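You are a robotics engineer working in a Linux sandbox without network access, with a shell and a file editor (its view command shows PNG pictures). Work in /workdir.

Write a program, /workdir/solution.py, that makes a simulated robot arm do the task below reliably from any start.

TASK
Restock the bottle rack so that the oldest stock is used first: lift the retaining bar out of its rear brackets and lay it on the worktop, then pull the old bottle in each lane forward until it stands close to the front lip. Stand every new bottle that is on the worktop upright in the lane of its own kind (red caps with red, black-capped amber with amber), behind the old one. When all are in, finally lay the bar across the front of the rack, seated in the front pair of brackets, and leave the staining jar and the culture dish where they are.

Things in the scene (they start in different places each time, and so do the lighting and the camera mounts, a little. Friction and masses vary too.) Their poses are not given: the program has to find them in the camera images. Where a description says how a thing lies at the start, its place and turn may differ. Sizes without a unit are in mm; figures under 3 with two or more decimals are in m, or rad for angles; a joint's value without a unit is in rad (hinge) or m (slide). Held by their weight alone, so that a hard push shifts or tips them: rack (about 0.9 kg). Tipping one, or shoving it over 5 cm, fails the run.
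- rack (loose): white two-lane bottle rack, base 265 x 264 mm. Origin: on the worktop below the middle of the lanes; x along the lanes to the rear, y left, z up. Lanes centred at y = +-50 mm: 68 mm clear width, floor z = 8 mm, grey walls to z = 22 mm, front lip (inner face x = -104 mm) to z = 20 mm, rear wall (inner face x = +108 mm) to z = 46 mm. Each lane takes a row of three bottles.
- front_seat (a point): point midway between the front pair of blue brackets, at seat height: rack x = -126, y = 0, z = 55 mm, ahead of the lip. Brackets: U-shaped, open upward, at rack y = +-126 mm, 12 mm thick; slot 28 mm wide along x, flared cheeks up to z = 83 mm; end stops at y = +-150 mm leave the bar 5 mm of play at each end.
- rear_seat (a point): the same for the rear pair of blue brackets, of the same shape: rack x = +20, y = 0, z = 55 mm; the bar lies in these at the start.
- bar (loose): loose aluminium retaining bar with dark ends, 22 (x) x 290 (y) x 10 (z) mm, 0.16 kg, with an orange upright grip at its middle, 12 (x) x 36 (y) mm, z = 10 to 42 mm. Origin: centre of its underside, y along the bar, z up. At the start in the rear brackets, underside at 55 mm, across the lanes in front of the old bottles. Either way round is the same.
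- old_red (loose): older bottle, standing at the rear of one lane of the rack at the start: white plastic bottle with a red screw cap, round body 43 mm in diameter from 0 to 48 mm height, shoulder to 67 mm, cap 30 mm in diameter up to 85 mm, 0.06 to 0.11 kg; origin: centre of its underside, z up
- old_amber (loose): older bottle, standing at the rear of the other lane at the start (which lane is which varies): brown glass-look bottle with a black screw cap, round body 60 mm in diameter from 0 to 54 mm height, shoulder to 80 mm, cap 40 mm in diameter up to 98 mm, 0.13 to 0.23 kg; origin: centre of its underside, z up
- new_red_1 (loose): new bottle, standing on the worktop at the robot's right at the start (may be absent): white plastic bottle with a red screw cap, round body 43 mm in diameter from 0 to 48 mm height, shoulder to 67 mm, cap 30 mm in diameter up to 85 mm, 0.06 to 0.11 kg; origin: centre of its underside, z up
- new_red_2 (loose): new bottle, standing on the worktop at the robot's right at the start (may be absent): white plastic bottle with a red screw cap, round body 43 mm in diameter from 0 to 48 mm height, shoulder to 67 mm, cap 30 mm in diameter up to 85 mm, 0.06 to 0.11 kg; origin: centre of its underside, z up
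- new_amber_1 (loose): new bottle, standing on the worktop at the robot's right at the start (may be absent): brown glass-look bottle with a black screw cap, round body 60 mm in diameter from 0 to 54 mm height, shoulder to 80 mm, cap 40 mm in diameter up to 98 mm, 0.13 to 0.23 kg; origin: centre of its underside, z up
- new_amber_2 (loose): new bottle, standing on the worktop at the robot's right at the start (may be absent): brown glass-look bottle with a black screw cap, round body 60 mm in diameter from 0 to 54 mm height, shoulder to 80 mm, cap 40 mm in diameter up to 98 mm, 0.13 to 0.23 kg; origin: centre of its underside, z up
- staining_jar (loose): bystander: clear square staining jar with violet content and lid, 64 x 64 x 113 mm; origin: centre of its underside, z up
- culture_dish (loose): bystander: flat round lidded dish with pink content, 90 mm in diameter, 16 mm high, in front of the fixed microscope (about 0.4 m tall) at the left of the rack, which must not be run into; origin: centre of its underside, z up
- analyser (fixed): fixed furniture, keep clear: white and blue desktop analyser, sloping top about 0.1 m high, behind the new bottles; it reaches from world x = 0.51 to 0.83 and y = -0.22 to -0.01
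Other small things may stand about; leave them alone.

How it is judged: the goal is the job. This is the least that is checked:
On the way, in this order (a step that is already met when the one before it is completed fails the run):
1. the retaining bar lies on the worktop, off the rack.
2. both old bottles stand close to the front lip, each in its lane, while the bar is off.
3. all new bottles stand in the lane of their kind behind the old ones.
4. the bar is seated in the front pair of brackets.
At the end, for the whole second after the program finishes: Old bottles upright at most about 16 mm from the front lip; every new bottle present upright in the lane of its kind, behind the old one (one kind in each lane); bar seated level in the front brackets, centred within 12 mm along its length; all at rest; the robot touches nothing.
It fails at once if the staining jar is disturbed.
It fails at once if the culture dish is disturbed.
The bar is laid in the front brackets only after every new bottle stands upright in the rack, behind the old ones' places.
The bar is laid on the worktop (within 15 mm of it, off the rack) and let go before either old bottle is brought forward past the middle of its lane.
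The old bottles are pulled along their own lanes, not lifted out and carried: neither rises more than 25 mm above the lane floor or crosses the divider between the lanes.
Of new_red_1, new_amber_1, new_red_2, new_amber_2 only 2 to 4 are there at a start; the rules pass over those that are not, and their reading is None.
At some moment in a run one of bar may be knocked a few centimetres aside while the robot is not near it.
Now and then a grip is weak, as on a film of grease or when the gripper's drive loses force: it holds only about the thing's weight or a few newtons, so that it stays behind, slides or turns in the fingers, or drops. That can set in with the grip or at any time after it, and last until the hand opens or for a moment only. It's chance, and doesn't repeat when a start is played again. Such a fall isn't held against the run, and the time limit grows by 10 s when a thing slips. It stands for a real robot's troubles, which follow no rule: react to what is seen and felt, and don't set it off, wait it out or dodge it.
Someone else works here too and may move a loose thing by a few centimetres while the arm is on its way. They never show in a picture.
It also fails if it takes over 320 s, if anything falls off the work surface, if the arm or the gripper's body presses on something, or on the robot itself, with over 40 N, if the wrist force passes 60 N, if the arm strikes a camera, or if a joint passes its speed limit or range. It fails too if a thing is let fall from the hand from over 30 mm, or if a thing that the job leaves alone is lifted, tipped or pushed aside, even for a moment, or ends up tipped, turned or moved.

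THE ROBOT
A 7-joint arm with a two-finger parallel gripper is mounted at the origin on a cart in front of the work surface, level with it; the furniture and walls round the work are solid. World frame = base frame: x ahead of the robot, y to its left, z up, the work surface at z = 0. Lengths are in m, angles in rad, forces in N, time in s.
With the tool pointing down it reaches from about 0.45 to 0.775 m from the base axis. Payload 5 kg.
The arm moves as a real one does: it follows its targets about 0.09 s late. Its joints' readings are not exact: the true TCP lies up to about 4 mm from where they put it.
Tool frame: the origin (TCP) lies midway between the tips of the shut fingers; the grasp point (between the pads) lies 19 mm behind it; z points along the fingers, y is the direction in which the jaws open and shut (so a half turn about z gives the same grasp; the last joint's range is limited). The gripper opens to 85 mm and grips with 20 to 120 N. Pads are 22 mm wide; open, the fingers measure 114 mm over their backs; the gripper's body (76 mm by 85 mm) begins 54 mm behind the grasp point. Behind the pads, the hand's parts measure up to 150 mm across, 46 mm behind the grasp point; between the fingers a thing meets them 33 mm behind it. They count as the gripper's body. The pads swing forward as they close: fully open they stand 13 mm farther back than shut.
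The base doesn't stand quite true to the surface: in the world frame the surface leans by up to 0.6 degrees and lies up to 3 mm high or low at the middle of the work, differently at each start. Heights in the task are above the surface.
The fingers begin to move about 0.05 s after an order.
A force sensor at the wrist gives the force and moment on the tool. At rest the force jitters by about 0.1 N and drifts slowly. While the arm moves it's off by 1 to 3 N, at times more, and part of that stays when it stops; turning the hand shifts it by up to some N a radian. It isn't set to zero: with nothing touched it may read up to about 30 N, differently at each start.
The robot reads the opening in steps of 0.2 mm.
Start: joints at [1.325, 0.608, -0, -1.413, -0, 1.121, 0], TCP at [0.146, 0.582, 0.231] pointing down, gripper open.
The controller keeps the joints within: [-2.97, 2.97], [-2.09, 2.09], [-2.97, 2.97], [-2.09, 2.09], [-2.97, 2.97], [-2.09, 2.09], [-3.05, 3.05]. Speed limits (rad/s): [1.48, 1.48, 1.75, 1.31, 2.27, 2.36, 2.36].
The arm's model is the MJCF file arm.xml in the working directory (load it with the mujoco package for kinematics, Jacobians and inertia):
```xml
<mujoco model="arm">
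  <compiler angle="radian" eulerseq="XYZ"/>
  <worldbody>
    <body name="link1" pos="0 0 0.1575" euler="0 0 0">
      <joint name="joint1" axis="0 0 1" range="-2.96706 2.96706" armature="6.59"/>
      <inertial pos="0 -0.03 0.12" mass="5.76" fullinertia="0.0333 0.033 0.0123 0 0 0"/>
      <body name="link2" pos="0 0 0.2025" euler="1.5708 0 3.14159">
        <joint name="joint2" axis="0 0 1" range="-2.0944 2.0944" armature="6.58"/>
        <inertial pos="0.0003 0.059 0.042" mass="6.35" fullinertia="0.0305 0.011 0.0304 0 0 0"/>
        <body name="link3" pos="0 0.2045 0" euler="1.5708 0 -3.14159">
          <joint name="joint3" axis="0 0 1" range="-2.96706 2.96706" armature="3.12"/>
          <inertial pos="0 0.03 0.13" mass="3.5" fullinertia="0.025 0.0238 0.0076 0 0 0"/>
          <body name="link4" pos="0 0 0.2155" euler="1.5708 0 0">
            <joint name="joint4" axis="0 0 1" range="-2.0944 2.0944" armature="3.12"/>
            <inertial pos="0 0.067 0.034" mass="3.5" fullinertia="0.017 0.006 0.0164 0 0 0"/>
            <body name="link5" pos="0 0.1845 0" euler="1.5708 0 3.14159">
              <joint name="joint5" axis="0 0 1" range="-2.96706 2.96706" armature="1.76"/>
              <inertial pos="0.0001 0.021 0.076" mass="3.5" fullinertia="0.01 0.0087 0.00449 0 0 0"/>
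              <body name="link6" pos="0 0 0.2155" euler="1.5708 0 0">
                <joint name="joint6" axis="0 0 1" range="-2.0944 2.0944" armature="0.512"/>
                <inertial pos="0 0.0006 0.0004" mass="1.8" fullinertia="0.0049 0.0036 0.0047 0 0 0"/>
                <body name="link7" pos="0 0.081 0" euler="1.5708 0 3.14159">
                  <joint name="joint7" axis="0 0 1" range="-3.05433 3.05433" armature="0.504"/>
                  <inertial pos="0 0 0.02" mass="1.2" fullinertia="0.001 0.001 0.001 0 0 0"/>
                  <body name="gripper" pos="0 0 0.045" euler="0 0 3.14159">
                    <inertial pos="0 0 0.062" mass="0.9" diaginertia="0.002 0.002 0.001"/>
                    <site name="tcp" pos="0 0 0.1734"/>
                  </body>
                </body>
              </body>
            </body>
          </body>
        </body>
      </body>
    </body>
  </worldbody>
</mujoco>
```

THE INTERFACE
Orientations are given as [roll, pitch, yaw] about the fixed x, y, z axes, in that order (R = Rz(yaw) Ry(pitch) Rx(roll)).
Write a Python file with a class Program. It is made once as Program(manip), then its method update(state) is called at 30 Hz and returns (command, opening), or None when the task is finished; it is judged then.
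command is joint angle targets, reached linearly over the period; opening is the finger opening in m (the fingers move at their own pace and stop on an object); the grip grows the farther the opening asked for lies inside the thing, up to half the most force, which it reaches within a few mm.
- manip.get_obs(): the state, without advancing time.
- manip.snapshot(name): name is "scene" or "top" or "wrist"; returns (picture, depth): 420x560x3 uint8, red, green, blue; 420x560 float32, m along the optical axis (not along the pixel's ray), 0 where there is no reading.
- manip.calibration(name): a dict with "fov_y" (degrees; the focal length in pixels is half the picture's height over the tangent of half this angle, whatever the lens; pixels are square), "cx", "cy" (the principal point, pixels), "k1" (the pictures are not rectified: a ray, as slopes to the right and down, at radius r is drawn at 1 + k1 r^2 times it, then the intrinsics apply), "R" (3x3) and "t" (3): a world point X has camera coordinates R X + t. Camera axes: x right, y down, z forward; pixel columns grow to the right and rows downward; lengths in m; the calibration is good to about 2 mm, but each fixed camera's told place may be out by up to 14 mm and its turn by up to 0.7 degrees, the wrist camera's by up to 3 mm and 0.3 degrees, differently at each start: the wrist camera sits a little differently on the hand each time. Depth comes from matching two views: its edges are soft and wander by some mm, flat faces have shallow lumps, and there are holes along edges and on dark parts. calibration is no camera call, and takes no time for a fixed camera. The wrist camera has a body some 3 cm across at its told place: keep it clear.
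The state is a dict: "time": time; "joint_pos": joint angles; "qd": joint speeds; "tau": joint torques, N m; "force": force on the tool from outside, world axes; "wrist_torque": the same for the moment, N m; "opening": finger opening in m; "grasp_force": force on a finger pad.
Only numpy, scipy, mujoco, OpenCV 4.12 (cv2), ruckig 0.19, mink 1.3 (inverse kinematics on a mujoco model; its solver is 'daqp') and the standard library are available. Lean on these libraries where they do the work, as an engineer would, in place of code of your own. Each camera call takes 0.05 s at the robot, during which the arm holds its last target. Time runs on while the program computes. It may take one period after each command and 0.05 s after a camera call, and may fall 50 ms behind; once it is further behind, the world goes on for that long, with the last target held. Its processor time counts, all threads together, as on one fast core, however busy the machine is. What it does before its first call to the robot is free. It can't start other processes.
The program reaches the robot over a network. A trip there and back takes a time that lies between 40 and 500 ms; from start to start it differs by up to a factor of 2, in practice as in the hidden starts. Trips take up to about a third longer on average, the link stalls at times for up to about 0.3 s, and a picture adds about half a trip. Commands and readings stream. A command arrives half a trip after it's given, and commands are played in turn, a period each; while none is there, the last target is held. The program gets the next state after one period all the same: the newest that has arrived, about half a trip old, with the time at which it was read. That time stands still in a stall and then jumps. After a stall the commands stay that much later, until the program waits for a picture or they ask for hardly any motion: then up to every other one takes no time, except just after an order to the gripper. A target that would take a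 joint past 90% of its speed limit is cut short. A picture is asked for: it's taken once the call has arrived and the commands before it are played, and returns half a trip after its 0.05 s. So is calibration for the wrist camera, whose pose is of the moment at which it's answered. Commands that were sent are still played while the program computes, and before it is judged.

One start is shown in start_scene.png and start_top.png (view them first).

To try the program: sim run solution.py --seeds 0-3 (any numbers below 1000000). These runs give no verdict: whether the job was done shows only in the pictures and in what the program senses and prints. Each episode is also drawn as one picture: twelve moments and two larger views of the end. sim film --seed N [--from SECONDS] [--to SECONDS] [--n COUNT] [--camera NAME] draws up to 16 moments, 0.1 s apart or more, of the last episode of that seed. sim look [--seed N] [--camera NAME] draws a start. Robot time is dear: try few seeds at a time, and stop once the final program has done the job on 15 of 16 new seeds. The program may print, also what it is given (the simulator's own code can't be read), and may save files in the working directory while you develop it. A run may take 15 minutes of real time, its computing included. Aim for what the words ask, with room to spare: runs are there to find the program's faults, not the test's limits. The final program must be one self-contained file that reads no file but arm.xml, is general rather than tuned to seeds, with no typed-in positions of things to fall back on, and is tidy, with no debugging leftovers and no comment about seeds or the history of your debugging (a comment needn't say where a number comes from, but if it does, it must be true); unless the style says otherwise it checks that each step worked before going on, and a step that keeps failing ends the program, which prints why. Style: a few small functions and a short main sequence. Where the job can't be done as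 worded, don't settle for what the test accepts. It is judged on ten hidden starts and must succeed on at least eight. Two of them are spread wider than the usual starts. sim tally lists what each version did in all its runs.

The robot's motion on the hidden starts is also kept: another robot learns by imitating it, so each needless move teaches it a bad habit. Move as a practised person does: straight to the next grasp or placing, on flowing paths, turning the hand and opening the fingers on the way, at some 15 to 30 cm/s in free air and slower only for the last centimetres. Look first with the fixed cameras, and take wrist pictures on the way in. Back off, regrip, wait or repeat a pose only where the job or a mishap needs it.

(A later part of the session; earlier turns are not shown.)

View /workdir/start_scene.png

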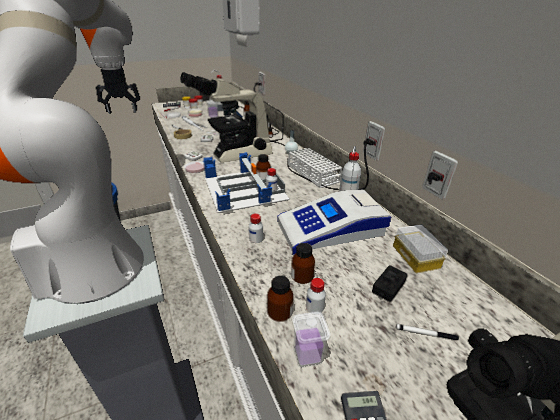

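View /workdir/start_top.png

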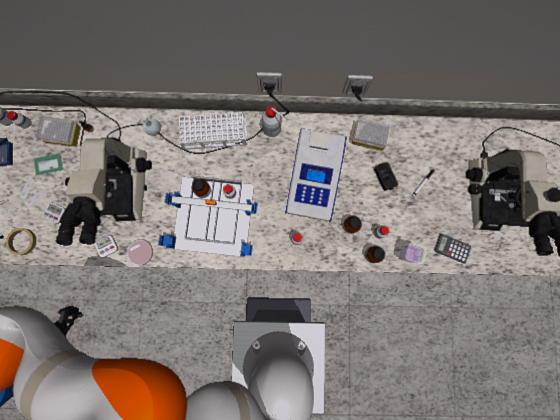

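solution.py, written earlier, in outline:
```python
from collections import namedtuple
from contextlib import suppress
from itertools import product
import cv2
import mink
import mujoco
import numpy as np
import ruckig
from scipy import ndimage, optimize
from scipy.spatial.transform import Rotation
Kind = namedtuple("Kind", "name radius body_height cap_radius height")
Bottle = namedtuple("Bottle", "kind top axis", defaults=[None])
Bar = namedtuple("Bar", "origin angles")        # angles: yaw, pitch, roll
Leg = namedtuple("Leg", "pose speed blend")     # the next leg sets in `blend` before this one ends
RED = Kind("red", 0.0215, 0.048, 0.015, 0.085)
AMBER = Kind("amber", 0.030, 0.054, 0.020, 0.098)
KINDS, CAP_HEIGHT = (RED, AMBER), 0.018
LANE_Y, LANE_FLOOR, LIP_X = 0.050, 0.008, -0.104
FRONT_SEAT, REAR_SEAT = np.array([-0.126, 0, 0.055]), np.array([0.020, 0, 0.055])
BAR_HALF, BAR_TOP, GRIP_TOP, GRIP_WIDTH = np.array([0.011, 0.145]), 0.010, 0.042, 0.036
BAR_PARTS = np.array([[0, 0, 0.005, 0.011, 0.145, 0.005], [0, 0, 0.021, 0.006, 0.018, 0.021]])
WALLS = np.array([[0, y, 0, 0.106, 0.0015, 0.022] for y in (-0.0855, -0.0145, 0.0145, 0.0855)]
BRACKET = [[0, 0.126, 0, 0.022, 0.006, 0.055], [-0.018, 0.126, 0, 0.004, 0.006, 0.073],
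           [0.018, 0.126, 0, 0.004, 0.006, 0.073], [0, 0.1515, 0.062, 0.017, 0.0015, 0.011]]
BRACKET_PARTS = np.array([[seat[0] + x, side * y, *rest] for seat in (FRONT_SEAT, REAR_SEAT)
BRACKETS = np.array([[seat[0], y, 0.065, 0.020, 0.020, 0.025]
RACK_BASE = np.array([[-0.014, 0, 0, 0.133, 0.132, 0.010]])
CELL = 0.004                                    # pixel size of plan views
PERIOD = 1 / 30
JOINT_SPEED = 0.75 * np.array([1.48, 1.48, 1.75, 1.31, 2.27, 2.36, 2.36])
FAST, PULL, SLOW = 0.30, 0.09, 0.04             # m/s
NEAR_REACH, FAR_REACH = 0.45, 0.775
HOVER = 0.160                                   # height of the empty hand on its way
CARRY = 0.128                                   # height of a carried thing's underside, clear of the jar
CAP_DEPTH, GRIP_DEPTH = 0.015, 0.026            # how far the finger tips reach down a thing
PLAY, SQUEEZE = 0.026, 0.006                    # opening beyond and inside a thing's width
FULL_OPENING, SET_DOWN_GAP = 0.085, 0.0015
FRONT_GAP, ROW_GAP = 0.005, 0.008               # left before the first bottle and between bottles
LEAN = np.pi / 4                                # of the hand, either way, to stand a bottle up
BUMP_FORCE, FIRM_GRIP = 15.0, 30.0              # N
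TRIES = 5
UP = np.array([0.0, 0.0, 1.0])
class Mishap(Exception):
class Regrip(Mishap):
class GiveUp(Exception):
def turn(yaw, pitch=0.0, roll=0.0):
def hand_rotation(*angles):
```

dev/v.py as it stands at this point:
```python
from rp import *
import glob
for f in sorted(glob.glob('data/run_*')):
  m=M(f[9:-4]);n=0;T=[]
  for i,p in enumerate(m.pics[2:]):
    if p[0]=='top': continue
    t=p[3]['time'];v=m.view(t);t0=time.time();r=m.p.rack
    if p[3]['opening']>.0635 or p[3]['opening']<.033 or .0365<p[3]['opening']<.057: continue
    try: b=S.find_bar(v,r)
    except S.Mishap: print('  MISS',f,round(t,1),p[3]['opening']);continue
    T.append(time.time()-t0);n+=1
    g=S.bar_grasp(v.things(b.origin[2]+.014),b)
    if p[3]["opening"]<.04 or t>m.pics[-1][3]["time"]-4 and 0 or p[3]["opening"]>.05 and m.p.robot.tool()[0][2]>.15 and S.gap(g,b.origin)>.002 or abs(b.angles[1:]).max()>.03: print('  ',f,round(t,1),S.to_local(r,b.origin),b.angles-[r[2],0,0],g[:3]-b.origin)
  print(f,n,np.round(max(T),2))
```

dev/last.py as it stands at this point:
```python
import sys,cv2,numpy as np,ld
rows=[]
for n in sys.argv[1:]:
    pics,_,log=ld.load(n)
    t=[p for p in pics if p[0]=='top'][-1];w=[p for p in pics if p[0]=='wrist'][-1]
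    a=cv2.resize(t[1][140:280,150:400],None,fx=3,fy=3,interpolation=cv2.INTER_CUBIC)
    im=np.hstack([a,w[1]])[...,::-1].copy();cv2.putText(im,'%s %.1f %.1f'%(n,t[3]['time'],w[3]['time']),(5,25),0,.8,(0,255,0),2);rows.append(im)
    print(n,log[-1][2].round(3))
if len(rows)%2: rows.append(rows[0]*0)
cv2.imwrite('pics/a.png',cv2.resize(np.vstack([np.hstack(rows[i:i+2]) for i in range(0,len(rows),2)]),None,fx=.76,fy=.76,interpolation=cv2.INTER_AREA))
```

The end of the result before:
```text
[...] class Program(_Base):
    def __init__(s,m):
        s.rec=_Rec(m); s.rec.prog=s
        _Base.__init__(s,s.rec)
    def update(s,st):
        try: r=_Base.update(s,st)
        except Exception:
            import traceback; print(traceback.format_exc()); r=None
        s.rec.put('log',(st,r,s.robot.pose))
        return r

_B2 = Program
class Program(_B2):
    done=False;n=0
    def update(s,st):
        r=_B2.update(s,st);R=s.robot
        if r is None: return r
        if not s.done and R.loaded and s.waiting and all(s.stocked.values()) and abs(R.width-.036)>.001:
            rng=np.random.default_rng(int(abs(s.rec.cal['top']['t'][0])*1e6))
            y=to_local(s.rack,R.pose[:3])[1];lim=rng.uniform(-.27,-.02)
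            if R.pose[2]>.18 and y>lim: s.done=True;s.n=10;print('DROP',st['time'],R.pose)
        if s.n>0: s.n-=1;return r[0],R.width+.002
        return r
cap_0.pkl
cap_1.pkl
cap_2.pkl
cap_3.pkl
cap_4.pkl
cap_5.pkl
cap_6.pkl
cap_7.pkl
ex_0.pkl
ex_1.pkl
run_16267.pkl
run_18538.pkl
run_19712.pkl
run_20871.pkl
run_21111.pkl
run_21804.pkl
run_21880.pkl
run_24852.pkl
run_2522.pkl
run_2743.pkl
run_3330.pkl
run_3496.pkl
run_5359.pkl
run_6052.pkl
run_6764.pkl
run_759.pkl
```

```bash
cd /workdir && sed -n 333,670p solution.py
```

```text
        on_strip = (np.abs(local[..., 0]) < BAR_HALF[0]) & (np.abs(local[..., 2] + GRIP_TOP - BAR_TOP) < 0.002)
        best = on_strip.sum(1).argmax()
        if np.count_nonzero(np.histogram(local[best, on_strip[best], 1], 26, (-0.13, 0.13))[0]) >= 13:
            return fit_bar(near, Bar(top - turns[best, :, 2] * GRIP_TOP, angles[best]))
    raise Mishap("the bar is not to be seen")


def bottle_distance(points, kind, top, axis):
    """Roughly the distance from each point to a bottle's surface, negative inside."""
    depth = (top - points) @ axis
    radial = np.linalg.norm(points - top + depth[:, None] * axis, axis=1)
    profile = np.interp(depth, [CAP_HEIGHT, kind.height - kind.body_height], [kind.cap_radius, kind.radius])
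    return np.max([radial - profile, -depth, depth - kind.height], axis=0)


def find_fallen(view, kind):
    """The best match for a bottle of this kind on its side, or None."""
    def lying(p):                               # p: the cap's centre, and the yaw and pitch of the axis
        axis = turn(p[3], p[4])[:, 0]
        return Bottle(kind, p[:3] + axis * CAP_HEIGHT / 2, axis)

    def upper_side(p, points):
        return points[(points - p[:3]) @ turn(p[3], p[4])[:, 2] > 0]

    def matches(p, points):
        """How many of the points within the bottle's footprint lie on it, and what share that is."""
        over = points[bottle_distance(points * [1, 1, 0], *lying([*p[:2], 0, p[3], 0])) < -0.004]
        count = np.sum(np.abs(bottle_distance(upper_side(p, over), *lying(p))) < 0.002 + view.noise / 4)
        return count, count / (len(over) + 5)

    best, solid = (0.6, None), view.points[view.solid()]
    caps = cap_colour(view, kind) & view.between(0.025, 0.085) & ((view.saturation < 80) | (kind is RED))
    warm = view.points[view.coloured(6, 12, 80) & view.between(0.02, 0.1)]      # red cap or brown body
    for blob in view.blobs(caps, 15):
        face, height = view.top_face(blob)
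        cap = np.array([*face[:, :2].mean(0), height - kind.cap_radius])
        if outline(blob)[2] > 3 * kind.cap_radius or not in_reach(cap) or np.sum(gap(warm, cap) < 0.035) < 10:
            continue
        points = thin(solid[gap(solid, cap) < kind.height], 1500)
        guesses = [[*cap, yaw, pitch] for yaw in np.radians(np.arange(0, 360, 12)) for pitch in (-0.25, 0, 0.25)]
        guess = max(map(np.array, guesses), key=lambda p: matches(p, points))
        skin = upper_side(guess, points[bottle_distance(points, *lying(guess)) < 0.01])
        if len(skin) > 30:
            fit = settle(lambda p: bottle_distance(skin, *lying(p)), guess)
            best = max(best, (matches(fit, points)[1], lying(fit)), key=lambda match: match[0])
    return best[1]


def held_bottle(view, kind, position, rotation):
    """The held bottle's underside in the tool frame, and the hand pitch that stands it upright."""
    cap = (view.world(view.points[cap_colour(view, kind) & view.between(0.12, 0.3)]) - position) @ rotation
    cap = cap[(np.abs(cap[:, 0]) < 0.035) & (np.abs(cap[:, 1]) < kind.cap_radius - 0.003) & (cap[:, 2] < 0.01)]
    face = cap[np.abs(cap[:, 0]) < kind.cap_radius / 2]
    for band in (0.003, 0.0015, 0.0015):
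        if len(face) < 50:
            raise Mishap("the bottle is not to be seen in the hand")
        plane = fit_plane(face[np.abs(face[:, 0] - np.median(face[:, 0])) < 0.7 * kind.cap_radius])
        face = cap[np.abs(cap[:, :2] @ plane[:2] + plane[2] - cap[:, 2]) < band]
    x = np.percentile(face[:, 0], [1, 99]).mean()
    lean = np.arctan(plane[0]) if abs(plane[0]) > 0.05 else 0.0
    top = np.array([x, 0, plane[0] * x + plane[2]])
    return top + kind.height * np.array([-np.sin(lean), 0, np.cos(lean)]), -lean


# ---------------------------------------------------------------- planning

def hand_room(obstacles, pose, width):
    """Distance from the hand, opened for a thing of this width, to all but two stray obstacle points."""
    half = (width + PLAY) / 2
    hand = np.array([[0, 0, -0.024, 0.011, half + 0.014, 0.021],        # fingers
                     [0, 0, -0.070, 0.020, half + 0.034, 0.027],        # their links
                     [0, 0, -0.120, 0.038, 0.043, 0.047],               # body
                     [0.075, 0.013, -0.143, 0.020, 0.020, 0.020],       # camera
                     [0, 0, -0.270, 0.070, 0.070, 0.100]])              # wrist
    distances = box_distance((obstacles - pose[:3]) @ hand_rotation(*pose[3:]), hand)
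    return np.sort(np.r_[distances, 1, 1, 1])[2]


def can_reach(pose):
    """Whether the elbow can bridge the distance from the shoulder to the wrist."""
    return 0.42 < np.linalg.norm(pose[:3] - 0.30 * hand_rotation(*pose[3:])[:, 2] - 0.36 * UP) < 0.80


def grasp_yaw(obstacles, bottle, preferred):
    """The yaw nearest the preferred one at which the fingers clear the bottle's neighbours."""
    kind, tip = bottle.kind, bottle.top - UP * CAP_DEPTH
    distance = gap(obstacles, tip)
    near = thin(obstacles[(distance > kind.radius + 0.006) & (distance < 0.1) & (obstacles[:, 2] < 0.14)], 600)
    swings = np.radians(np.arange(-90, 91, 10))
    room = np.array([hand_room(near, hand_pose(tip, preferred + swing), 2 * kind.cap_radius) for swing in swings])
    return preferred + swings[np.argmax(np.minimum(room, 0.018) - 0.002 * np.abs(swings))]


def bar_grasp(obstacles, bar):
    """The hand's pose on the bar's grip, a little to one side if the bar lies against something."""
    axes = turn(*bar.angles)
    beside = np.abs((obstacles - bar.origin) @ axes[:, 0]) > BAR_HALF[0]
    near = obstacles[beside & (gap(obstacles, bar.origin) < 0.1) & (obstacles[:, 2] < 0.13)]
    poses = [hand_pose(bar.origin + axes @ [x, 0, GRIP_TOP - GRIP_DEPTH], *bar.angles) for x in (0, -0.005, 0.005)]
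    return max(poses, key=lambda pose: min(hand_room(thin(near, 2000), pose, GRIP_WIDTH), 0.004))


def fallen_grasp(obstacles, fallen):
    """A free pose and width for gripping a fallen bottle, if possible with the hand leaning over its cap."""
    kind, top, axis = fallen
    bearing = np.arctan2(top[1], top[0])
    heading = (np.arctan2(axis[1], axis[0]) - bearing + np.pi) % (2 * np.pi) - np.pi + bearing
    holds = (kind.height - kind.body_height / 2, 2 * kind.radius), (0.003, 2 * kind.cap_radius)
    for lean, (below_top, width), depth in product((LEAN, 0, 0.3, -0.3), holds, (0.012, 0.007)):
        pose = hand_pose(top - below_top * axis + depth * hand_rotation(heading, lean)[:, 2], heading, lean)
        if can_reach(pose) and pose[2] > 0.007 + 0.011 * abs(lean) and hand_room(obstacles, pose, width) > 0:
            return pose, width
    raise GiveUp(f"the fallen {kind.name} bottle lies where the fingers cannot get at it")


class Floorplan:
    """Heights over the worktop on a grid, from (view, shift) pairs; later views overrule earlier ones."""
    SIZE = 500

    def __init__(self, *views):
        heights = np.full((self.SIZE, self.SIZE), np.nan)
        for view, shift in views:
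            height = cv2.medianBlur(view.height, 3) + 0.01 * view.dark(0.25)    # cables are thin but dark
            use = view.solid()
            cells = self.cells(view.points[use] + shift)
            heights[cells] = np.where(heights[cells] > HOVER, heights[cells], -1)      # overhangs stay
            np.maximum.at(heights, cells, height[use])
        unseen, closest = ndimage.distance_transform_edt(np.isnan(heights), return_indices=True)
        self.heights = np.where(unseen * CELL < 0.025, heights[tuple(closest)], -1)     # -1: no worktop known

    def cells(self, points):
        return tuple(np.moveaxis(np.clip(points[..., :2] / CELL + self.SIZE / 2, 0, self.SIZE - 1).astype(int), -1, 0))

    def room(self, height):
        """For each cell, the distance to the nearest thing that is higher than this."""
        return ndimage.distance_transform_edt(self.heights < height) * CELL

    def bare(self):
        """For each cell, how far the bare worktop reaches round it, a margin along its edge aside."""
        return np.minimum(self.room(0.006), ndimage.distance_transform_edt(self.heights > -0.03) * CELL - 0.055)

    def spots(self, allowed):
        """The centres of the allowed cells that are within reach."""
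        spots = (np.argwhere(allowed) + 0.5 - self.SIZE / 2) * CELL
        reach = np.linalg.norm(spots, axis=1)
        return spots[(reach > NEAR_REACH) & (reach < FAR_REACH)]


def parking_place(plan, rack):
    """A frame for the bar on bare worktop, near the rack, with room round the bar and the hand."""
    bare = plan.bare()
    spots = thin(plan.spots((bare > 0.018) & (plan.room(0.12) > 0.10)), 2000)
    best = (np.inf, None)
    for swing in np.radians([0, -5, 5, -10, 10, -20, 20, -45, 45, -70, 70, -90, 90]):
        line = spots[:, None] + np.linspace(-BAR_HALF[1], BAR_HALF[1], 25)[:, None] * turn(rack[2] + swing)[:2, 1]
        free = bare[plan.cells(line)].min(1) - BAR_HALF[0]
        cost = gap(spots, rack) + 0.15 * abs(swing) + 10 * np.maximum(0.035 - free, 0)
        cost[free < 0.010] = np.inf
        if cost.min(initial=np.inf) < best[0]:
            best = (cost.min(), np.array([*spots[cost.argmin()], rack[2] + swing]))
    if best[1] is None:
        raise GiveUp("there is no room for the bar on the worktop")
    return best[1]


def open_place(plan, obstacles, fallen):
    """The nearest bare spot, and a yaw, at which the hand can lean both ways."""
    spots = thin(plan.spots(plan.bare() > 0.03), 150)
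    for spot, side in product(sorted(spots, key=lambda spot: gap(spot, fallen.top)), (-1, 1)):
        for swing in (1.57, 1.2, 1.9):
            yaw = np.arctan2(spot[1], spot[0]) + side * swing
            poses = [hand_pose([*spot, 0.015], yaw, lean) for lean in (LEAN, -LEAN)]
            if all(can_reach(pose) and hand_room(obstacles, pose, 2 * fallen.kind.radius) > 0.015 for pose in poses):
                return spot, yaw
    raise GiveUp("there is no room to stand the fallen bottle up")


def plan_righting(top, shift, wrist, fallen):
    """Grasp pose, width, release pose and resulting bottle for taking a fallen bottle to an open place.

    If the hand can lean over the cap for the grip, it leans the other way there and stands the bottle up;
    if not, it lays the bottle down there for a second go."""
    kind = fallen.kind
    near, far = (thin(points[bottle_distance(points, *fallen) > margin], 2000)
                 for points, margin in ((wrist.things(0.012), 0.005), (top.things(0.02) + shift, 0.015)))
    grasp, width = fallen_grasp(np.vstack([near, far[far[:, 2] > 0.065]]), fallen)
    spot, yaw = open_place(Floorplan((top, shift), (wrist, 0)), far, fallen)
    upright = grasp[4] == LEAN
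    axis, height = (UP, kind.height / 2) if upright else (turn(yaw)[:, 0], kind.radius)
    centre = np.array([*spot, height + 0.004])
    pitch = grasp[4] + np.arcsin(fallen.axis[2]) - np.pi / 2 * upright
    held = (fallen.top - kind.height / 2 * fallen.axis - grasp[:3]) @ hand_rotation(*grasp[3:])
    release = hand_pose(centre - hand_rotation(yaw, pitch) @ held, yaw, pitch)
    return grasp, width, release, Bottle(kind, centre + kind.height / 2 * axis, None if upright else axis)


# ---------------------------------------------------------------- the robot

def progress(length, speed):
    """A smooth rest-to-rest ruckig profile over the length."""
    request, profile = ruckig.InputParameter(1), ruckig.Trajectory(1)
    request.current_position, request.target_position = [0.0], [length]
    request.max_velocity, request.max_acceleration, request.max_jerk = [speed], [0.9], [6.0]
    ruckig.Ruckig(1).calculate(request, profile)
    return profile


class Robot:
    """Arm, gripper and cameras."""

    def __init__(self, manip):
        self.manip = manip
        model = mujoco.MjModel.from_xml_path("arm.xml")
        model.jnt_range[3, 1] = -0.3            # never stretch the elbow straight
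        self.config, self.reading = mink.Configuration(model), mink.Configuration(model)
        # At the ends of the reach the hand gives way by pitching, which keeps the jaws level.
        self.reach = mink.FrameTask("tcp", "site", 1.0, [0.3, 0.01, 0.3])
        self.elbow_up = mink.PostureTask(model, [0, 0, 0.01, 0, 0, 0, 0])
        self.elbow_up.set_target(np.zeros(7))
        self.limits = [mink.ConfigurationLimit(model, min_distance_from_limits=0.02)]
        self.state = manip.get_obs()
        self.config.update(self.state["joint_pos"])
        position, rotation = self.tool()
        self.pose = hand_pose(position, np.arctan2(rotation[1, 0], rotation[0, 0]))
        self.opening, self.width, self.loaded, self.just_gripped = FULL_OPENING, 0.0, False, False
        self.top_camera = manip.calibration("top")
        self.mount_wrist_camera()

    def tool(self):
        """Position and rotation of the TCP according to the joint readings."""
        self.reading.update(self.state["joint_pos"])
        tcp = self.reading.get_transform_frame_to_world("tcp", "site")
        return tcp.translation(), tcp.rotation().as_matrix()

    def mount_wrist_camera(self):
        """Find the camera's pose on the hand, corrected by where it sees the open pads."""
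        camera = self.manip.calibration("wrist")
        _, depth = self.manip.snapshot("wrist")
        position, rotation = self.tool()
        self.wrist_rays = (pixel_rays(camera, depth.shape) @ camera["R"] @ rotation).astype(np.float32)
        self.wrist_place = (-camera["t"] @ camera["R"] - position) @ rotation
        hand = (self.wrist_rays * depth[..., None])[(depth > 0) & (depth < 0.2)]
        for _ in range(2):
            x, y, z = (hand + self.wrist_place).T
            outward, on_pad = np.abs(y) - self.state["opening"] / 2, np.abs(z + 0.033) < 0.010
            faces = on_pad & (np.abs(x) < 0.006) & (np.abs(outward) < 0.006)
            sides = on_pad & (np.abs(x - 0.011) < 0.006) & (np.abs(outward - 0.004) < 0.002)
            groups = x[sides], y[faces & (y > 0)], y[faces & (y < 0)]
            if min(map(len, groups)) > 20:
                side, left, right = map(np.median, groups)
                self.wrist_place -= [side - 0.011, (left + right) / 2, 0]

    def look_from_top(self, rack):
        picture, depth = self.manip.snapshot("top")
        nearby = cv2.erode(np.where(depth > 0, depth, 99), np.ones((5, 5)))
        depth = np.where(depth > 0, depth, np.where(nearby < 99, nearby, 0))
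        camera = self.top_camera
        world = (pixel_rays(camera, depth.shape) * depth[..., None] - camera["t"]) @ camera["R"]
        return View(picture, world, depth > 0, rack, noise=0.012)

    def look_from_wrist(self, rack):
        """A wrist view without the hand, but with what is between the pads."""
        picture, depth = self.manip.snapshot("wrist")
        self.state = self.manip.get_obs()
        local = self.wrist_rays * depth[..., None] + self.wrist_place.astype(np.float32)
        x, y, z = np.moveaxis(local, -1, 0)
        between_pads = (np.abs(y) < self.state["opening"] / 2 - 0.001) & (z > -0.036)
        hand = (z < 0.002) & (np.abs(x) < 0.03) & (np.abs(y) < 0.08) & ~between_pads
        position, rotation = self.tool()
        world = local @ rotation.T.astype(np.float32) + position.astype(np.float32)
        return View(picture, world, (depth > 0) & ~ndimage.binary_dilation(hand, iterations=2), rack, noise=0.003)

    def solve(self, pose):
        rotation = mink.SO3.from_matrix(hand_rotation(*pose[3:]))
        self.reach.set_target(mink.SE3.from_rotation_and_translation(rotation, pose[:3]))
        for _ in range(2):
            step = mink.solve_ik(self.config, [self.reach, self.elbow_up], 1.0, "daqp", 1e-7, limits=self.limits)
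            self.config.integrate_inplace(step, 1.0)
        self.pose = pose
        return self.config.q

    def move(self, *legs, watch=lambda: None):
        """Follow straight legs that flow into one another, slowing down where a joint would race."""
        start, plan, begin = self.pose, [], 0.0
        for origin, leg in zip([start] + [leg.pose for leg in legs], legs):
            change = leg.pose - origin
            length = max(np.linalg.norm(change[:3]), 0.2 * np.linalg.norm(change[3:]), 1e-5)
            profile = progress(length, leg.speed)
            plan.append((begin, profile, change / length))
            times = np.arange(0, profile.duration, 0.01)
            begin += next((t for t in times if profile.at_time(t)[0][0] >= length - leg.blend), profile.duration)
        end = max(begin + profile.duration for begin, profile, _ in plan)
        time, pace = 0.0, 1.0
        while time < end:
            time += pace * PERIOD
            before = self.config.q
            joints = self.solve(start + sum(
                direction * profile.at_time(np.clip(time - begin, 0, profile.duration))[0][0]
                for begin, profile, direction in plan))
            strain = np.max(np.abs(joints - before) / (JOINT_SPEED * PERIOD))
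            pace = min(1.0, pace + 0.05, pace / max(strain, 1e-6))
            yield joints
            watch()
            self.check_load()

    def check_load(self):
        if self.loaded and self.state["opening"] < self.width - 0.75 * SQUEEZE:
            self.loaded = False
            raise Mishap("the load slipped out of the fingers")

    def firm(self):
        return self.state["grasp_force"] > FIRM_GRIP

    def open_for(self, width):
        self.opening = min(width + PLAY, FULL_OPENING)

    def wait_for(self, done):
        deadline = self.state["time"] + 1.2
        while not done() and self.state["time"] < deadline:
            yield self.config.q

    def grip(self, width):
        """Close on a thing, the last millimetres gently, and check that it is held."""
        self.width = width
        for beyond in [0.003] * 5 + [0.0015, 0.0, -0.0015, -0.003, -SQUEEZE]:
            self.opening = width + beyond
            yield self.config.q
        yield from self.wait_for(self.firm)
        if not self.firm() or abs(self.state["opening"] - width) > 0.004:
            raise Regrip("the fingers did not close firmly on the thing")
        self.loaded = self.just_gripped = True

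    def release(self):
        """Open the fingers; done as soon as they are off the thing."""
        self.loaded = False
        self.open_for(self.width)
        yield from self.wait_for(lambda: self.state["opening"] > self.width + 0.002)
```

```bash
cd /workdir && cat dev/ld.py; cat > dev/t1.py <<'E'
import sys,glob,pickle,numpy as np,cv2,time
sys.path.insert(0,'.');sys.path.insert(0,'dev');import solution as S,ld
np.set_printoptions(precision=4,suppress=True,linewidth=170)
class M:
    def __init__(s,pics,cal): s.pics,s.cal=pics,cal;s.i=0
    def get_obs(s): return s.pics[s.i][3]
    def snapshot(s,c): return s.pics[s.i][1:3]
    def calibration(s,c): return s.cal[c]
ims=[]
for f in sorted(glob.glob('data/run_*')):
    n=f[9:-4];pics,cal,log=ld.load(n);m=M(pics,cal);r=S.Robot(m);m.i=1
    v=r.look_from_top(None)
    mask=v.coloured(108,7,100)&v.between(.045,.095)
    true=pics[-1][4]
    out=[]
    for b in v.blobs(mask,5):
        c,s,l=S.outline(b);loc=S.to_local(true,b)
        out.append((len(b),round(s*1e3),round(l*1e3),'B' if np.median(S.box_distance(loc,S.BRACKETS))<.02 else '-'))
    print(n,true,out)
    if n=='3496':
        p=pics[1][1].copy();q=p.copy();q[mask]=(255,0,255);cv2.imwrite('pics/a.png',cv2.resize(np.hstack([p,q])[...,::-1],None,fx=1.5,fy=1.5))
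E
python dev/t1.py
```

View /workdir/pics/a.png

```text
import pickle,numpy as np,sys
def load(name):
    f=open(f'/workdir/data/run_{name}.pkl','rb');pics=[];log=[];cal=None
    while True:
        try: k,v=pickle.load(f)
        except Exception: return pics,cal,log
        if k=='cal': cal=v
        else: (pics if k=='pic' else log).append(v)
def weak(log):
    tg=None;w=None;G=[]
    for st,r,p in log:
        if r is None: break
        t,gf=st['time'],st['grasp_force']
        if tg is None:
            if gf>18 and r[1]<st['opening']: tg=t;p0=p;w=None;o0=st['opening'];gs=[];fz=0
            continue
        gs.append(gf)
        if w is None and gf<15 and r[1]<st['opening']: w=t;pw=p;g=[]
        if w is not None:
            g.append(gf)
            end='recovered' if gf>20 else 'lost' if gf<.1 else 'opened' if r[1]>st['opening']+.001 else None
            if end: print('   WEAK w=%.0f at %.2f (+%.2f) dz %.3f dxy %.3f for %.2f gf %.1f %s'%(o0*1000,w,w-tg,pw[2]-p0[2],np.linalg.norm(pw[:2]-p0[:2]),t-w,np.median(g),end));w=None
            if end in('lost','opened'): tg=None
        elif r[1]>st['opening']+.001: tg=None;G.append(int(np.median(gs)))
    print('   grips',G)
if __name__=='__main__':
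    for l in sys.stdin:
        if l.split()[:1]==['run']: print(l,end='');weak(load(l.split()[1])[2])
        elif 'drawn' not in l: print(l.replace('peaks (forces smoothed over 0.04 s; joint_speed as a share of its limit)',''),end='')
        else: last=l
    print(last)
16267 [ 0.5506  0.2663 -0.0239] [(10, 9, 20, '-'), (8, 6, 16, '-'), (86, 46, 53, '-'), (202, 35, 67, '-'), (79, 44, 46, 'B'), (8, 6, 12, 'B'), (43, 34, 35, 'B'), (141, 45, 51, 'B'), (110, 37, 45, 'B')]
18538 [ 0.5441  0.2992 -0.0454] [(9, 8, 19, '-'), (94, 52, 54, '-'), (215, 35, 79, '-'), (24, 14, 50, '-'), (14, 10, 24, '-'), (60, 33, 44, 'B'), (9, 7, 16, '-'), (70, 35, 45, 'B'), (9, 8, 11, '-'), (12, 5, 20, 'B'), (152, 43, 46, 'B'), (100, 37, 42, 'B')]
19712 [0.5632 0.2531 0.0884] [(9, 8, 21, '-'), (12, 12, 19, '-'), (218, 43, 77, '-'), (62, 35, 47, 'B'), (20, 13, 41, '-'), (28, 13, 49, '-'), (6, 8, 8, '-'), (15, 10, 13, 'B'), (78, 33, 51, 'B'), (5, 4, 7, '-'), (7, 4, 11, '-'), (110, 35, 45, 'B'), (149, 41, 45, 'B')]
20871 [ 0.5017  0.2944 -0.0527] [(9, 4, 21, '-'), (24, 16, 23, '-'), (6, 9, 21, '-'), (218, 44, 94, '-'), (20, 14, 37, '-'), (31, 14, 47, '-'), (5, 6, 7, '-'), (6, 6, 8, '-'), (13, 10, 23, '-'), (9, 7, 10, '-'), (84, 50, 54, 'B'), (74, 38, 47, 'B'), (141, 43, 49, 'B'), (116, 39, 48, 'B')]
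21111 [0.5216 0.2674 0.1451] [(9, 6, 21, '-'), (78, 33, 57, '-'), (215, 35, 70, '-'), (8, 6, 12, '-'), (19, 12, 34, '-'), (68, 36, 46, 'B'), (10, 9, 12, '-'), (7, 9, 11, '-'), (17, 15, 18, 'B'), (69, 28, 52, 'B'), (106, 34, 45, 'B'), (141, 44, 46, 'B')]
21804 [0.5882 0.2032 0.0654] [(11, 8, 26, '-'), (70, 44, 46, '-'), (200, 36, 66, '-'), (6, 3, 8, 'B'), (44, 25, 35, 'B'), (40, 25, 46, 'B'), (8, 3, 11, 'B'), (8, 2, 25, 'B'), (88, 33, 46, 'B'), (112, 44, 44, 'B')]
21880 [0.5374 0.2886 0.0424] [(15, 18, 36, '-'), (71, 27, 57, '-'), (209, 35, 68, '-'), (10, 7, 13, 'B'), (50, 34, 42, 'B'), (13, 11, 14, 'B'), (83, 29, 51, 'B'), (112, 35, 46, 'B'), (150, 45, 48, 'B')]
24852 [ 0.5437  0.1824 -0.0732] [(10, 7, 21, '-'), (110, 48, 54, '-'), (214, 41, 86, '-'), (20, 13, 37, '-'), (25, 11, 50, '-'), (5, 4, 10, '-'), (67, 30, 47, 'B'), (68, 37, 48, 'B'), (9, 10, 11, '-'), (7, 8, 9, '-'), (11, 6, 16, 'B'), (139, 41, 45, 'B'), (110, 36, 44, 'B')]
2522 [ 0.5717  0.1926 -0.2089] [(11, 7, 22, '-'), (11, 9, 24, '-'), (102, 39, 50, '-'), (209, 35, 67, '-'), (68, 44, 47, 'B'), (8, 4, 12, 'B'), (49, 26, 43, 'B'), (124, 41, 45, '-'), (112, 35, 43, 'B')]
2743 [0.5185 0.2514 0.0648] [(12, 9, 28, '-'), (71, 43, 44, '-'), (217, 44, 92, '-'), (25, 14, 38, '-'), (30, 14, 49, '-'), (14, 9, 28, '-'), (16, 14, 22, '-'), (61, 35, 47, 'B'), (85, 39, 49, 'B'), (9, 7, 14, '-'), (104, 37, 45, 'B'), (145, 39, 44, 'B')]
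3330 [0.5657 0.1965 0.0513] [(201, 36, 66, '-'), (25, 17, 32, 'B'), (30, 20, 50, 'B'), (7, 6, 14, 'B'), (86, 33, 43, 'B'), (91, 33, 46, 'B'), (7, 10, 12, 'B')]
3496 [0.565  0.0175 0.104 ] [(200, 35, 66, '-'), (31, 27, 45, 'B'), (10, 10, 16, '-'), (6, 4, 16, '-'), (7, 3, 21, '-'), (99, 33, 45, 'B'), (81, 32, 41, '-')]
5359 [0.5041 0.2758 0.0977] [(11, 6, 27, '-'), (24, 14, 32, '-'), (220, 44, 86, '-'), (31, 12, 53, '-'), (34, 12, 53, '-'), (17, 12, 27, '-'), (27, 15, 42, '-'), (10, 8, 14, '-'), (62, 34, 47, 'B'), (80, 44, 45, 'B'), (100, 34, 44, 'B'), (140, 42, 43, 'B')]
6052 [0.492  0.2796 0.0327] [(5, 2, 15, '-'), (12, 8, 26, '-'), (90, 50, 51, '-'), (206, 35, 69, '-'), (8, 4, 13, 'B'), (10, 10, 11, 'B'), (54, 23, 50, 'B'), (62, 29, 55, 'B'), (92, 35, 44, 'B'), (152, 45, 46, 'B')]
6764 [0.5033 0.2086 0.1023] [(12, 6, 28, '-'), (38, 23, 31, '-'), (206, 35, 67, '-'), (9, 9, 11, 'B'), (77, 31, 47, 'B'), (6, 2, 14, 'B'), (89, 33, 41, 'B'), (157, 44, 47, 'B')]
759 [ 0.5821  0.1639 -0.0064] [(8, 3, 20, '-'), (25, 10, 26, '-'), (255, 49, 101, '-'), (12, 8, 9, '-'), (8, 8, 13, '-'), (75, 31, 50, 'B'), (48, 32, 42, 'B'), (45, 16, 52, '-'), (106, 53, 81, '-'), (16, 11, 15, '-'), (143, 46, 47, 'B'), (104, 35, 48, 'B')]
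```

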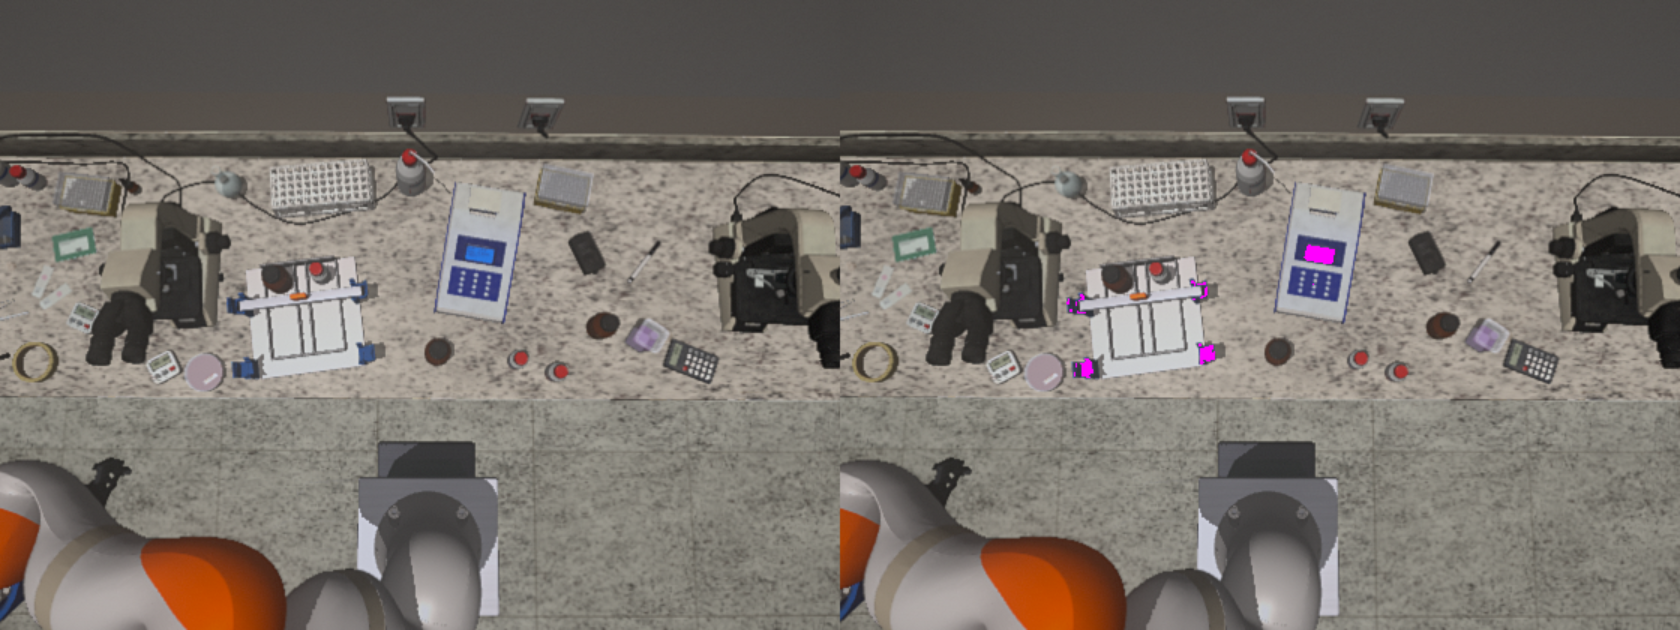

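```bash
cd /workdir && cat > dev/t1.py <<'E'
import sys,glob,pickle,numpy as np,cv2,time
sys.path.insert(0,'.');sys.path.insert(0,'dev');import solution as S,ld
np.set_printoptions(precision=3,suppress=True,linewidth=170)
class M:
    def __init__(s,pics,cal): s.pics,s.cal=pics,cal;s.i=0
    def get_obs(s): return s.pics[s.i][3]
    def snapshot(s,c): return s.pics[s.i][1:3]
    def calibration(s,c): return s.cal[c]
def scores(parts):
    guess=np.array([.6,0,0]);steps=112;size=91+2*steps;R=[]
    for yaw in np.arange(-.525,.53,.035):
        frame=(.6,0,yaw);sc=0
        for p,plan in parts:
            c=np.rint(S.to_local(frame,p)[:,:2]/S.CELL).astype(int)+size//2
            f=np.zeros((size,size),'f4');f[tuple(c[np.all((c>=0)&(c<size),1)].T)]=1
            sc=sc+cv2.matchTemplate(f,plan,cv2.TM_CCORR)
        g=(np.indices(sc.shape).reshape(2,-1).T-steps)*S.CELL
        R.append(np.c_[S.to_world(frame,np.c_[g,0*g[:,0]])[:,:2],np.full(len(g),yaw),sc.ravel()])
    R=np.vstack(R);b=R[R[:,3].argmax()];o=R[S.gap(R,b)>.06][:,3].max()
    return b,o
ims=[]
for f in sorted(glob.glob('data/run_*')):
    n=f[9:-4];pics,cal,log=ld.load(n);m=M(pics,cal);r=S.Robot(m);m.i=1
    v=r.look_from_top(None)
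    th=cv2.morphologyEx(np.where(v.seen,v.height,0).astype('f4'),cv2.MORPH_TOPHAT,np.ones((25,25)))>.035
    A=v.coloured(108,7,100)&v.between(.045,.095);B=v.coloured(110,10,80)&v.between(.045,.095)
    out=[]
    for mask in (A,A&th,B&th):
        b,o=scores([(v.points[mask],S.BRACKET_PLAN)]);l=S.to_local(b,v.points[mask])
        out.append('%s %.2f %d'%(b[:3],o/b[3],min((S.box_distance(l,x[None])<.003).sum() for x in S.BRACKETS)))
    print(n,pics[3][4] if len(pics)>3 else '',*out,sep=' | ')
    p=pics[1][1].copy();p[B&th]=(255,0,255);ims.append(p[90:280,100:420])
cv2.imwrite('pics/a.png',np.vstack([np.hstack(ims[i:i+4]) for i in range(0,16,4)])[...,::-1])
E
python dev/t1.py
```

View /workdir/pics/a.png

```text
16267 | [ 0.552  0.266 -0.022] | [0.548 0.26  0.   ] 0.69 48 | [0.548 0.26  0.   ] 0.65 48 | [0.548 0.26  0.   ] 0.65 56
18538 | [ 0.545  0.298 -0.055] | [ 0.554  0.294 -0.035] 0.65 62 | [ 0.554  0.294 -0.035] 0.65 62 | [ 0.552  0.292 -0.07 ] 0.63 75
19712 | [0.564 0.252 0.105] | [0.564 0.257 0.14 ] 0.63 56 | [0.564 0.257 0.14 ] 0.62 56 | [0.564 0.257 0.14 ] 0.62 60
20871 | [ 0.503  0.296 -0.054] | [ 0.51   0.319 -0.07 ] 0.62 71 | [ 0.51   0.319 -0.07 ] 0.62 71 | [ 0.51   0.319 -0.07 ] 0.62 73
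21111 | [0.523 0.267 0.145] | [0.536 0.269 0.175] 0.80 65 | [0.536 0.269 0.175] 0.64 65 | [0.536 0.269 0.175] 0.62 75
21804 | [0.59  0.203 0.067] | [0.597 0.192 0.035] 0.65 48 | [0.597 0.192 0.035] 0.65 48 | [0.598 0.196 0.07 ] 0.65 50
21880 | [0.538 0.289 0.042] | [0.553 0.303 0.035] 0.64 57 | [0.553 0.303 0.035] 0.64 57 | [0.553 0.303 0.035] 0.62 57
24852 | [ 0.544  0.183 -0.071] | [ 0.549  0.184 -0.07 ] 0.62 66 | [ 0.549  0.184 -0.07 ] 0.62 66 | [ 0.549  0.184 -0.07 ] 0.61 71
2522 | [ 0.572  0.176 -0.126] | [ 0.562  0.159 -0.14 ] 0.64 56 | [ 0.562  0.159 -0.14 ] 0.64 56 | [ 0.562  0.159 -0.14 ] 0.64 62
2743 | [0.52  0.252 0.066] | [0.531 0.25  0.035] 0.68 55 | [0.531 0.25  0.035] 0.62 55 | [0.531 0.25  0.035] 0.61 58
3330 | [0.567 0.196 0.053] | [0.566 0.183 0.035] 0.71 34 | [0.566 0.183 0.035] 0.71 34 | [0.566 0.183 0.035] 0.69 45
3496 | [0.594 0.023 0.245] | [0.594 0.023 0.245] 0.99 0 | [0.534 0.294 0.14 ] 0.73 29 | [0.534 0.298 0.14 ] 0.67 51
5359 | [0.505 0.276 0.099] | [0.524 0.265 0.105] 0.65 59 | [0.524 0.265 0.105] 0.65 59 | [0.524 0.265 0.105] 0.63 66
6052 | [0.493 0.28  0.032] | [0.482 0.272 0.035] 0.65 61 | [0.482 0.272 0.035] 0.65 61 | [0.482 0.272 0.035] 0.64 64
6764 | [0.504 0.208 0.103] | [0.497 0.21  0.105] 0.75 7 | [0.497 0.21  0.105] 0.73 7 | [0.497 0.21  0.105] 0.69 23
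759 | [ 0.584  0.164 -0.007] | [0.604 0.168 0.   ] 0.64 51 | [0.604 0.168 0.   ] 0.64 51 | [0.604 0.168 0.   ] 0.64 54
```

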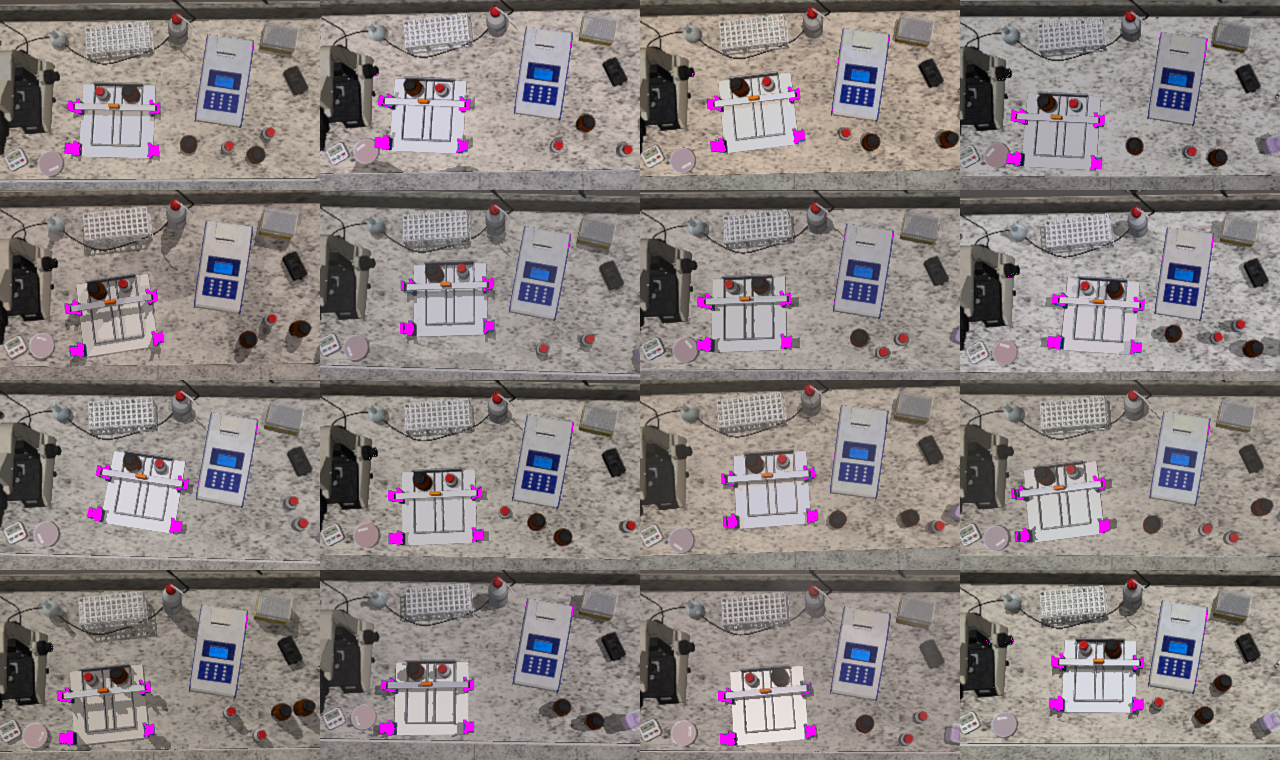

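```bash
cd /workdir && python - <<'E'
import sys;sys.path[:0]=['.','dev'];import ld,numpy as np
np.set_printoptions(precision=4,suppress=True,linewidth=170)
pics,cal,log=ld.load('2522')
T=np.array([l[0]['time'] for l in log]);F=np.array([l[0]['force'] for l in log]);F-=F[0]
pt=0
for p in pics[2:]:
    t=p[3]['time'];k=(T>pt)&(T<=t);pt=t
    print(p[0],round(t,1),p[4],np.abs(F[k]).max(0) if k.any() else '',log[np.searchsorted(T,t)-1][2][:3])
E
```

```text
wrist 3.8 [ 0.5618  0.1589 -0.14  ] [4.8367 3.7758 2.9188] [0.5816 0.1561 0.16  ]
wrist 8.8 [ 0.572   0.1757 -0.1261] [3.5905 2.9462 7.4218] [ 0.442  -0.146   0.1426]
wrist 10.5 [ 0.572   0.1757 -0.1261] [1.5714 1.6034 3.6468] [ 0.4415 -0.1465  0.0191]
wrist 13.4 [ 0.572   0.1757 -0.1261] [2.8559 3.9094 3.207 ] [0.6511 0.2162 0.16  ]
wrist 17.6 [ 0.5724  0.1759 -0.1274] [ 3.182   1.9207 14.817 ] [0.5103 0.2343 0.093 ]
wrist 19.4 [ 0.5724  0.1759 -0.1274] [2.9762 2.9983 4.8032] [0.6402 0.1168 0.16  ]
wrist 24.0 [ 0.5725  0.1752 -0.1271] [ 2.7181  1.6285 10.4015] [0.4893 0.1355 0.0807]
wrist 26.9 [ 0.5725  0.1752 -0.1271] [2.6179 3.5679 3.5584] [ 0.5176 -0.334   0.16  ]
wrist 32.0 [ 0.5725  0.1752 -0.1271] [ 2.2908  8.0005 10.8825] [0.5398 0.129  0.1995]
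wrist 34.1 [ 0.5716  0.1766 -0.1265] [2.3179 2.3446 2.3529] [0.5382 0.1305 0.0792]
wrist 37.2 [ 0.5716  0.1766 -0.1265] [2.5467 3.3628 4.5212] [ 0.446  -0.3637  0.16  ]
wrist 42.3 [ 0.5716  0.1766 -0.1265] [ 2.7796  3.8057 10.8419] [0.5896 0.1239 0.2002]
wrist 44.4 [ 0.5717  0.1763 -0.1278] [1.6737 1.4222 7.1197] [0.5883 0.1238 0.0789]
top 44.7 [ 0.5717  0.1763 -0.1278]  [0.5883 0.1238 0.0789]
wrist 46.9 [ 0.5717  0.1763 -0.1278] [3.9676 4.4848 2.9523] [ 0.4419 -0.146   0.16  ]
wrist 52.0 [ 0.5717  0.1763 -0.1278] [ 2.8196 12.3098 19.7711] [0.4468 0.1924 0.1452]
wrist 54.2 [ 0.5717  0.1926 -0.2089] [1.0601 2.7221 4.9458] [0.4469 0.219  0.073 ]
```

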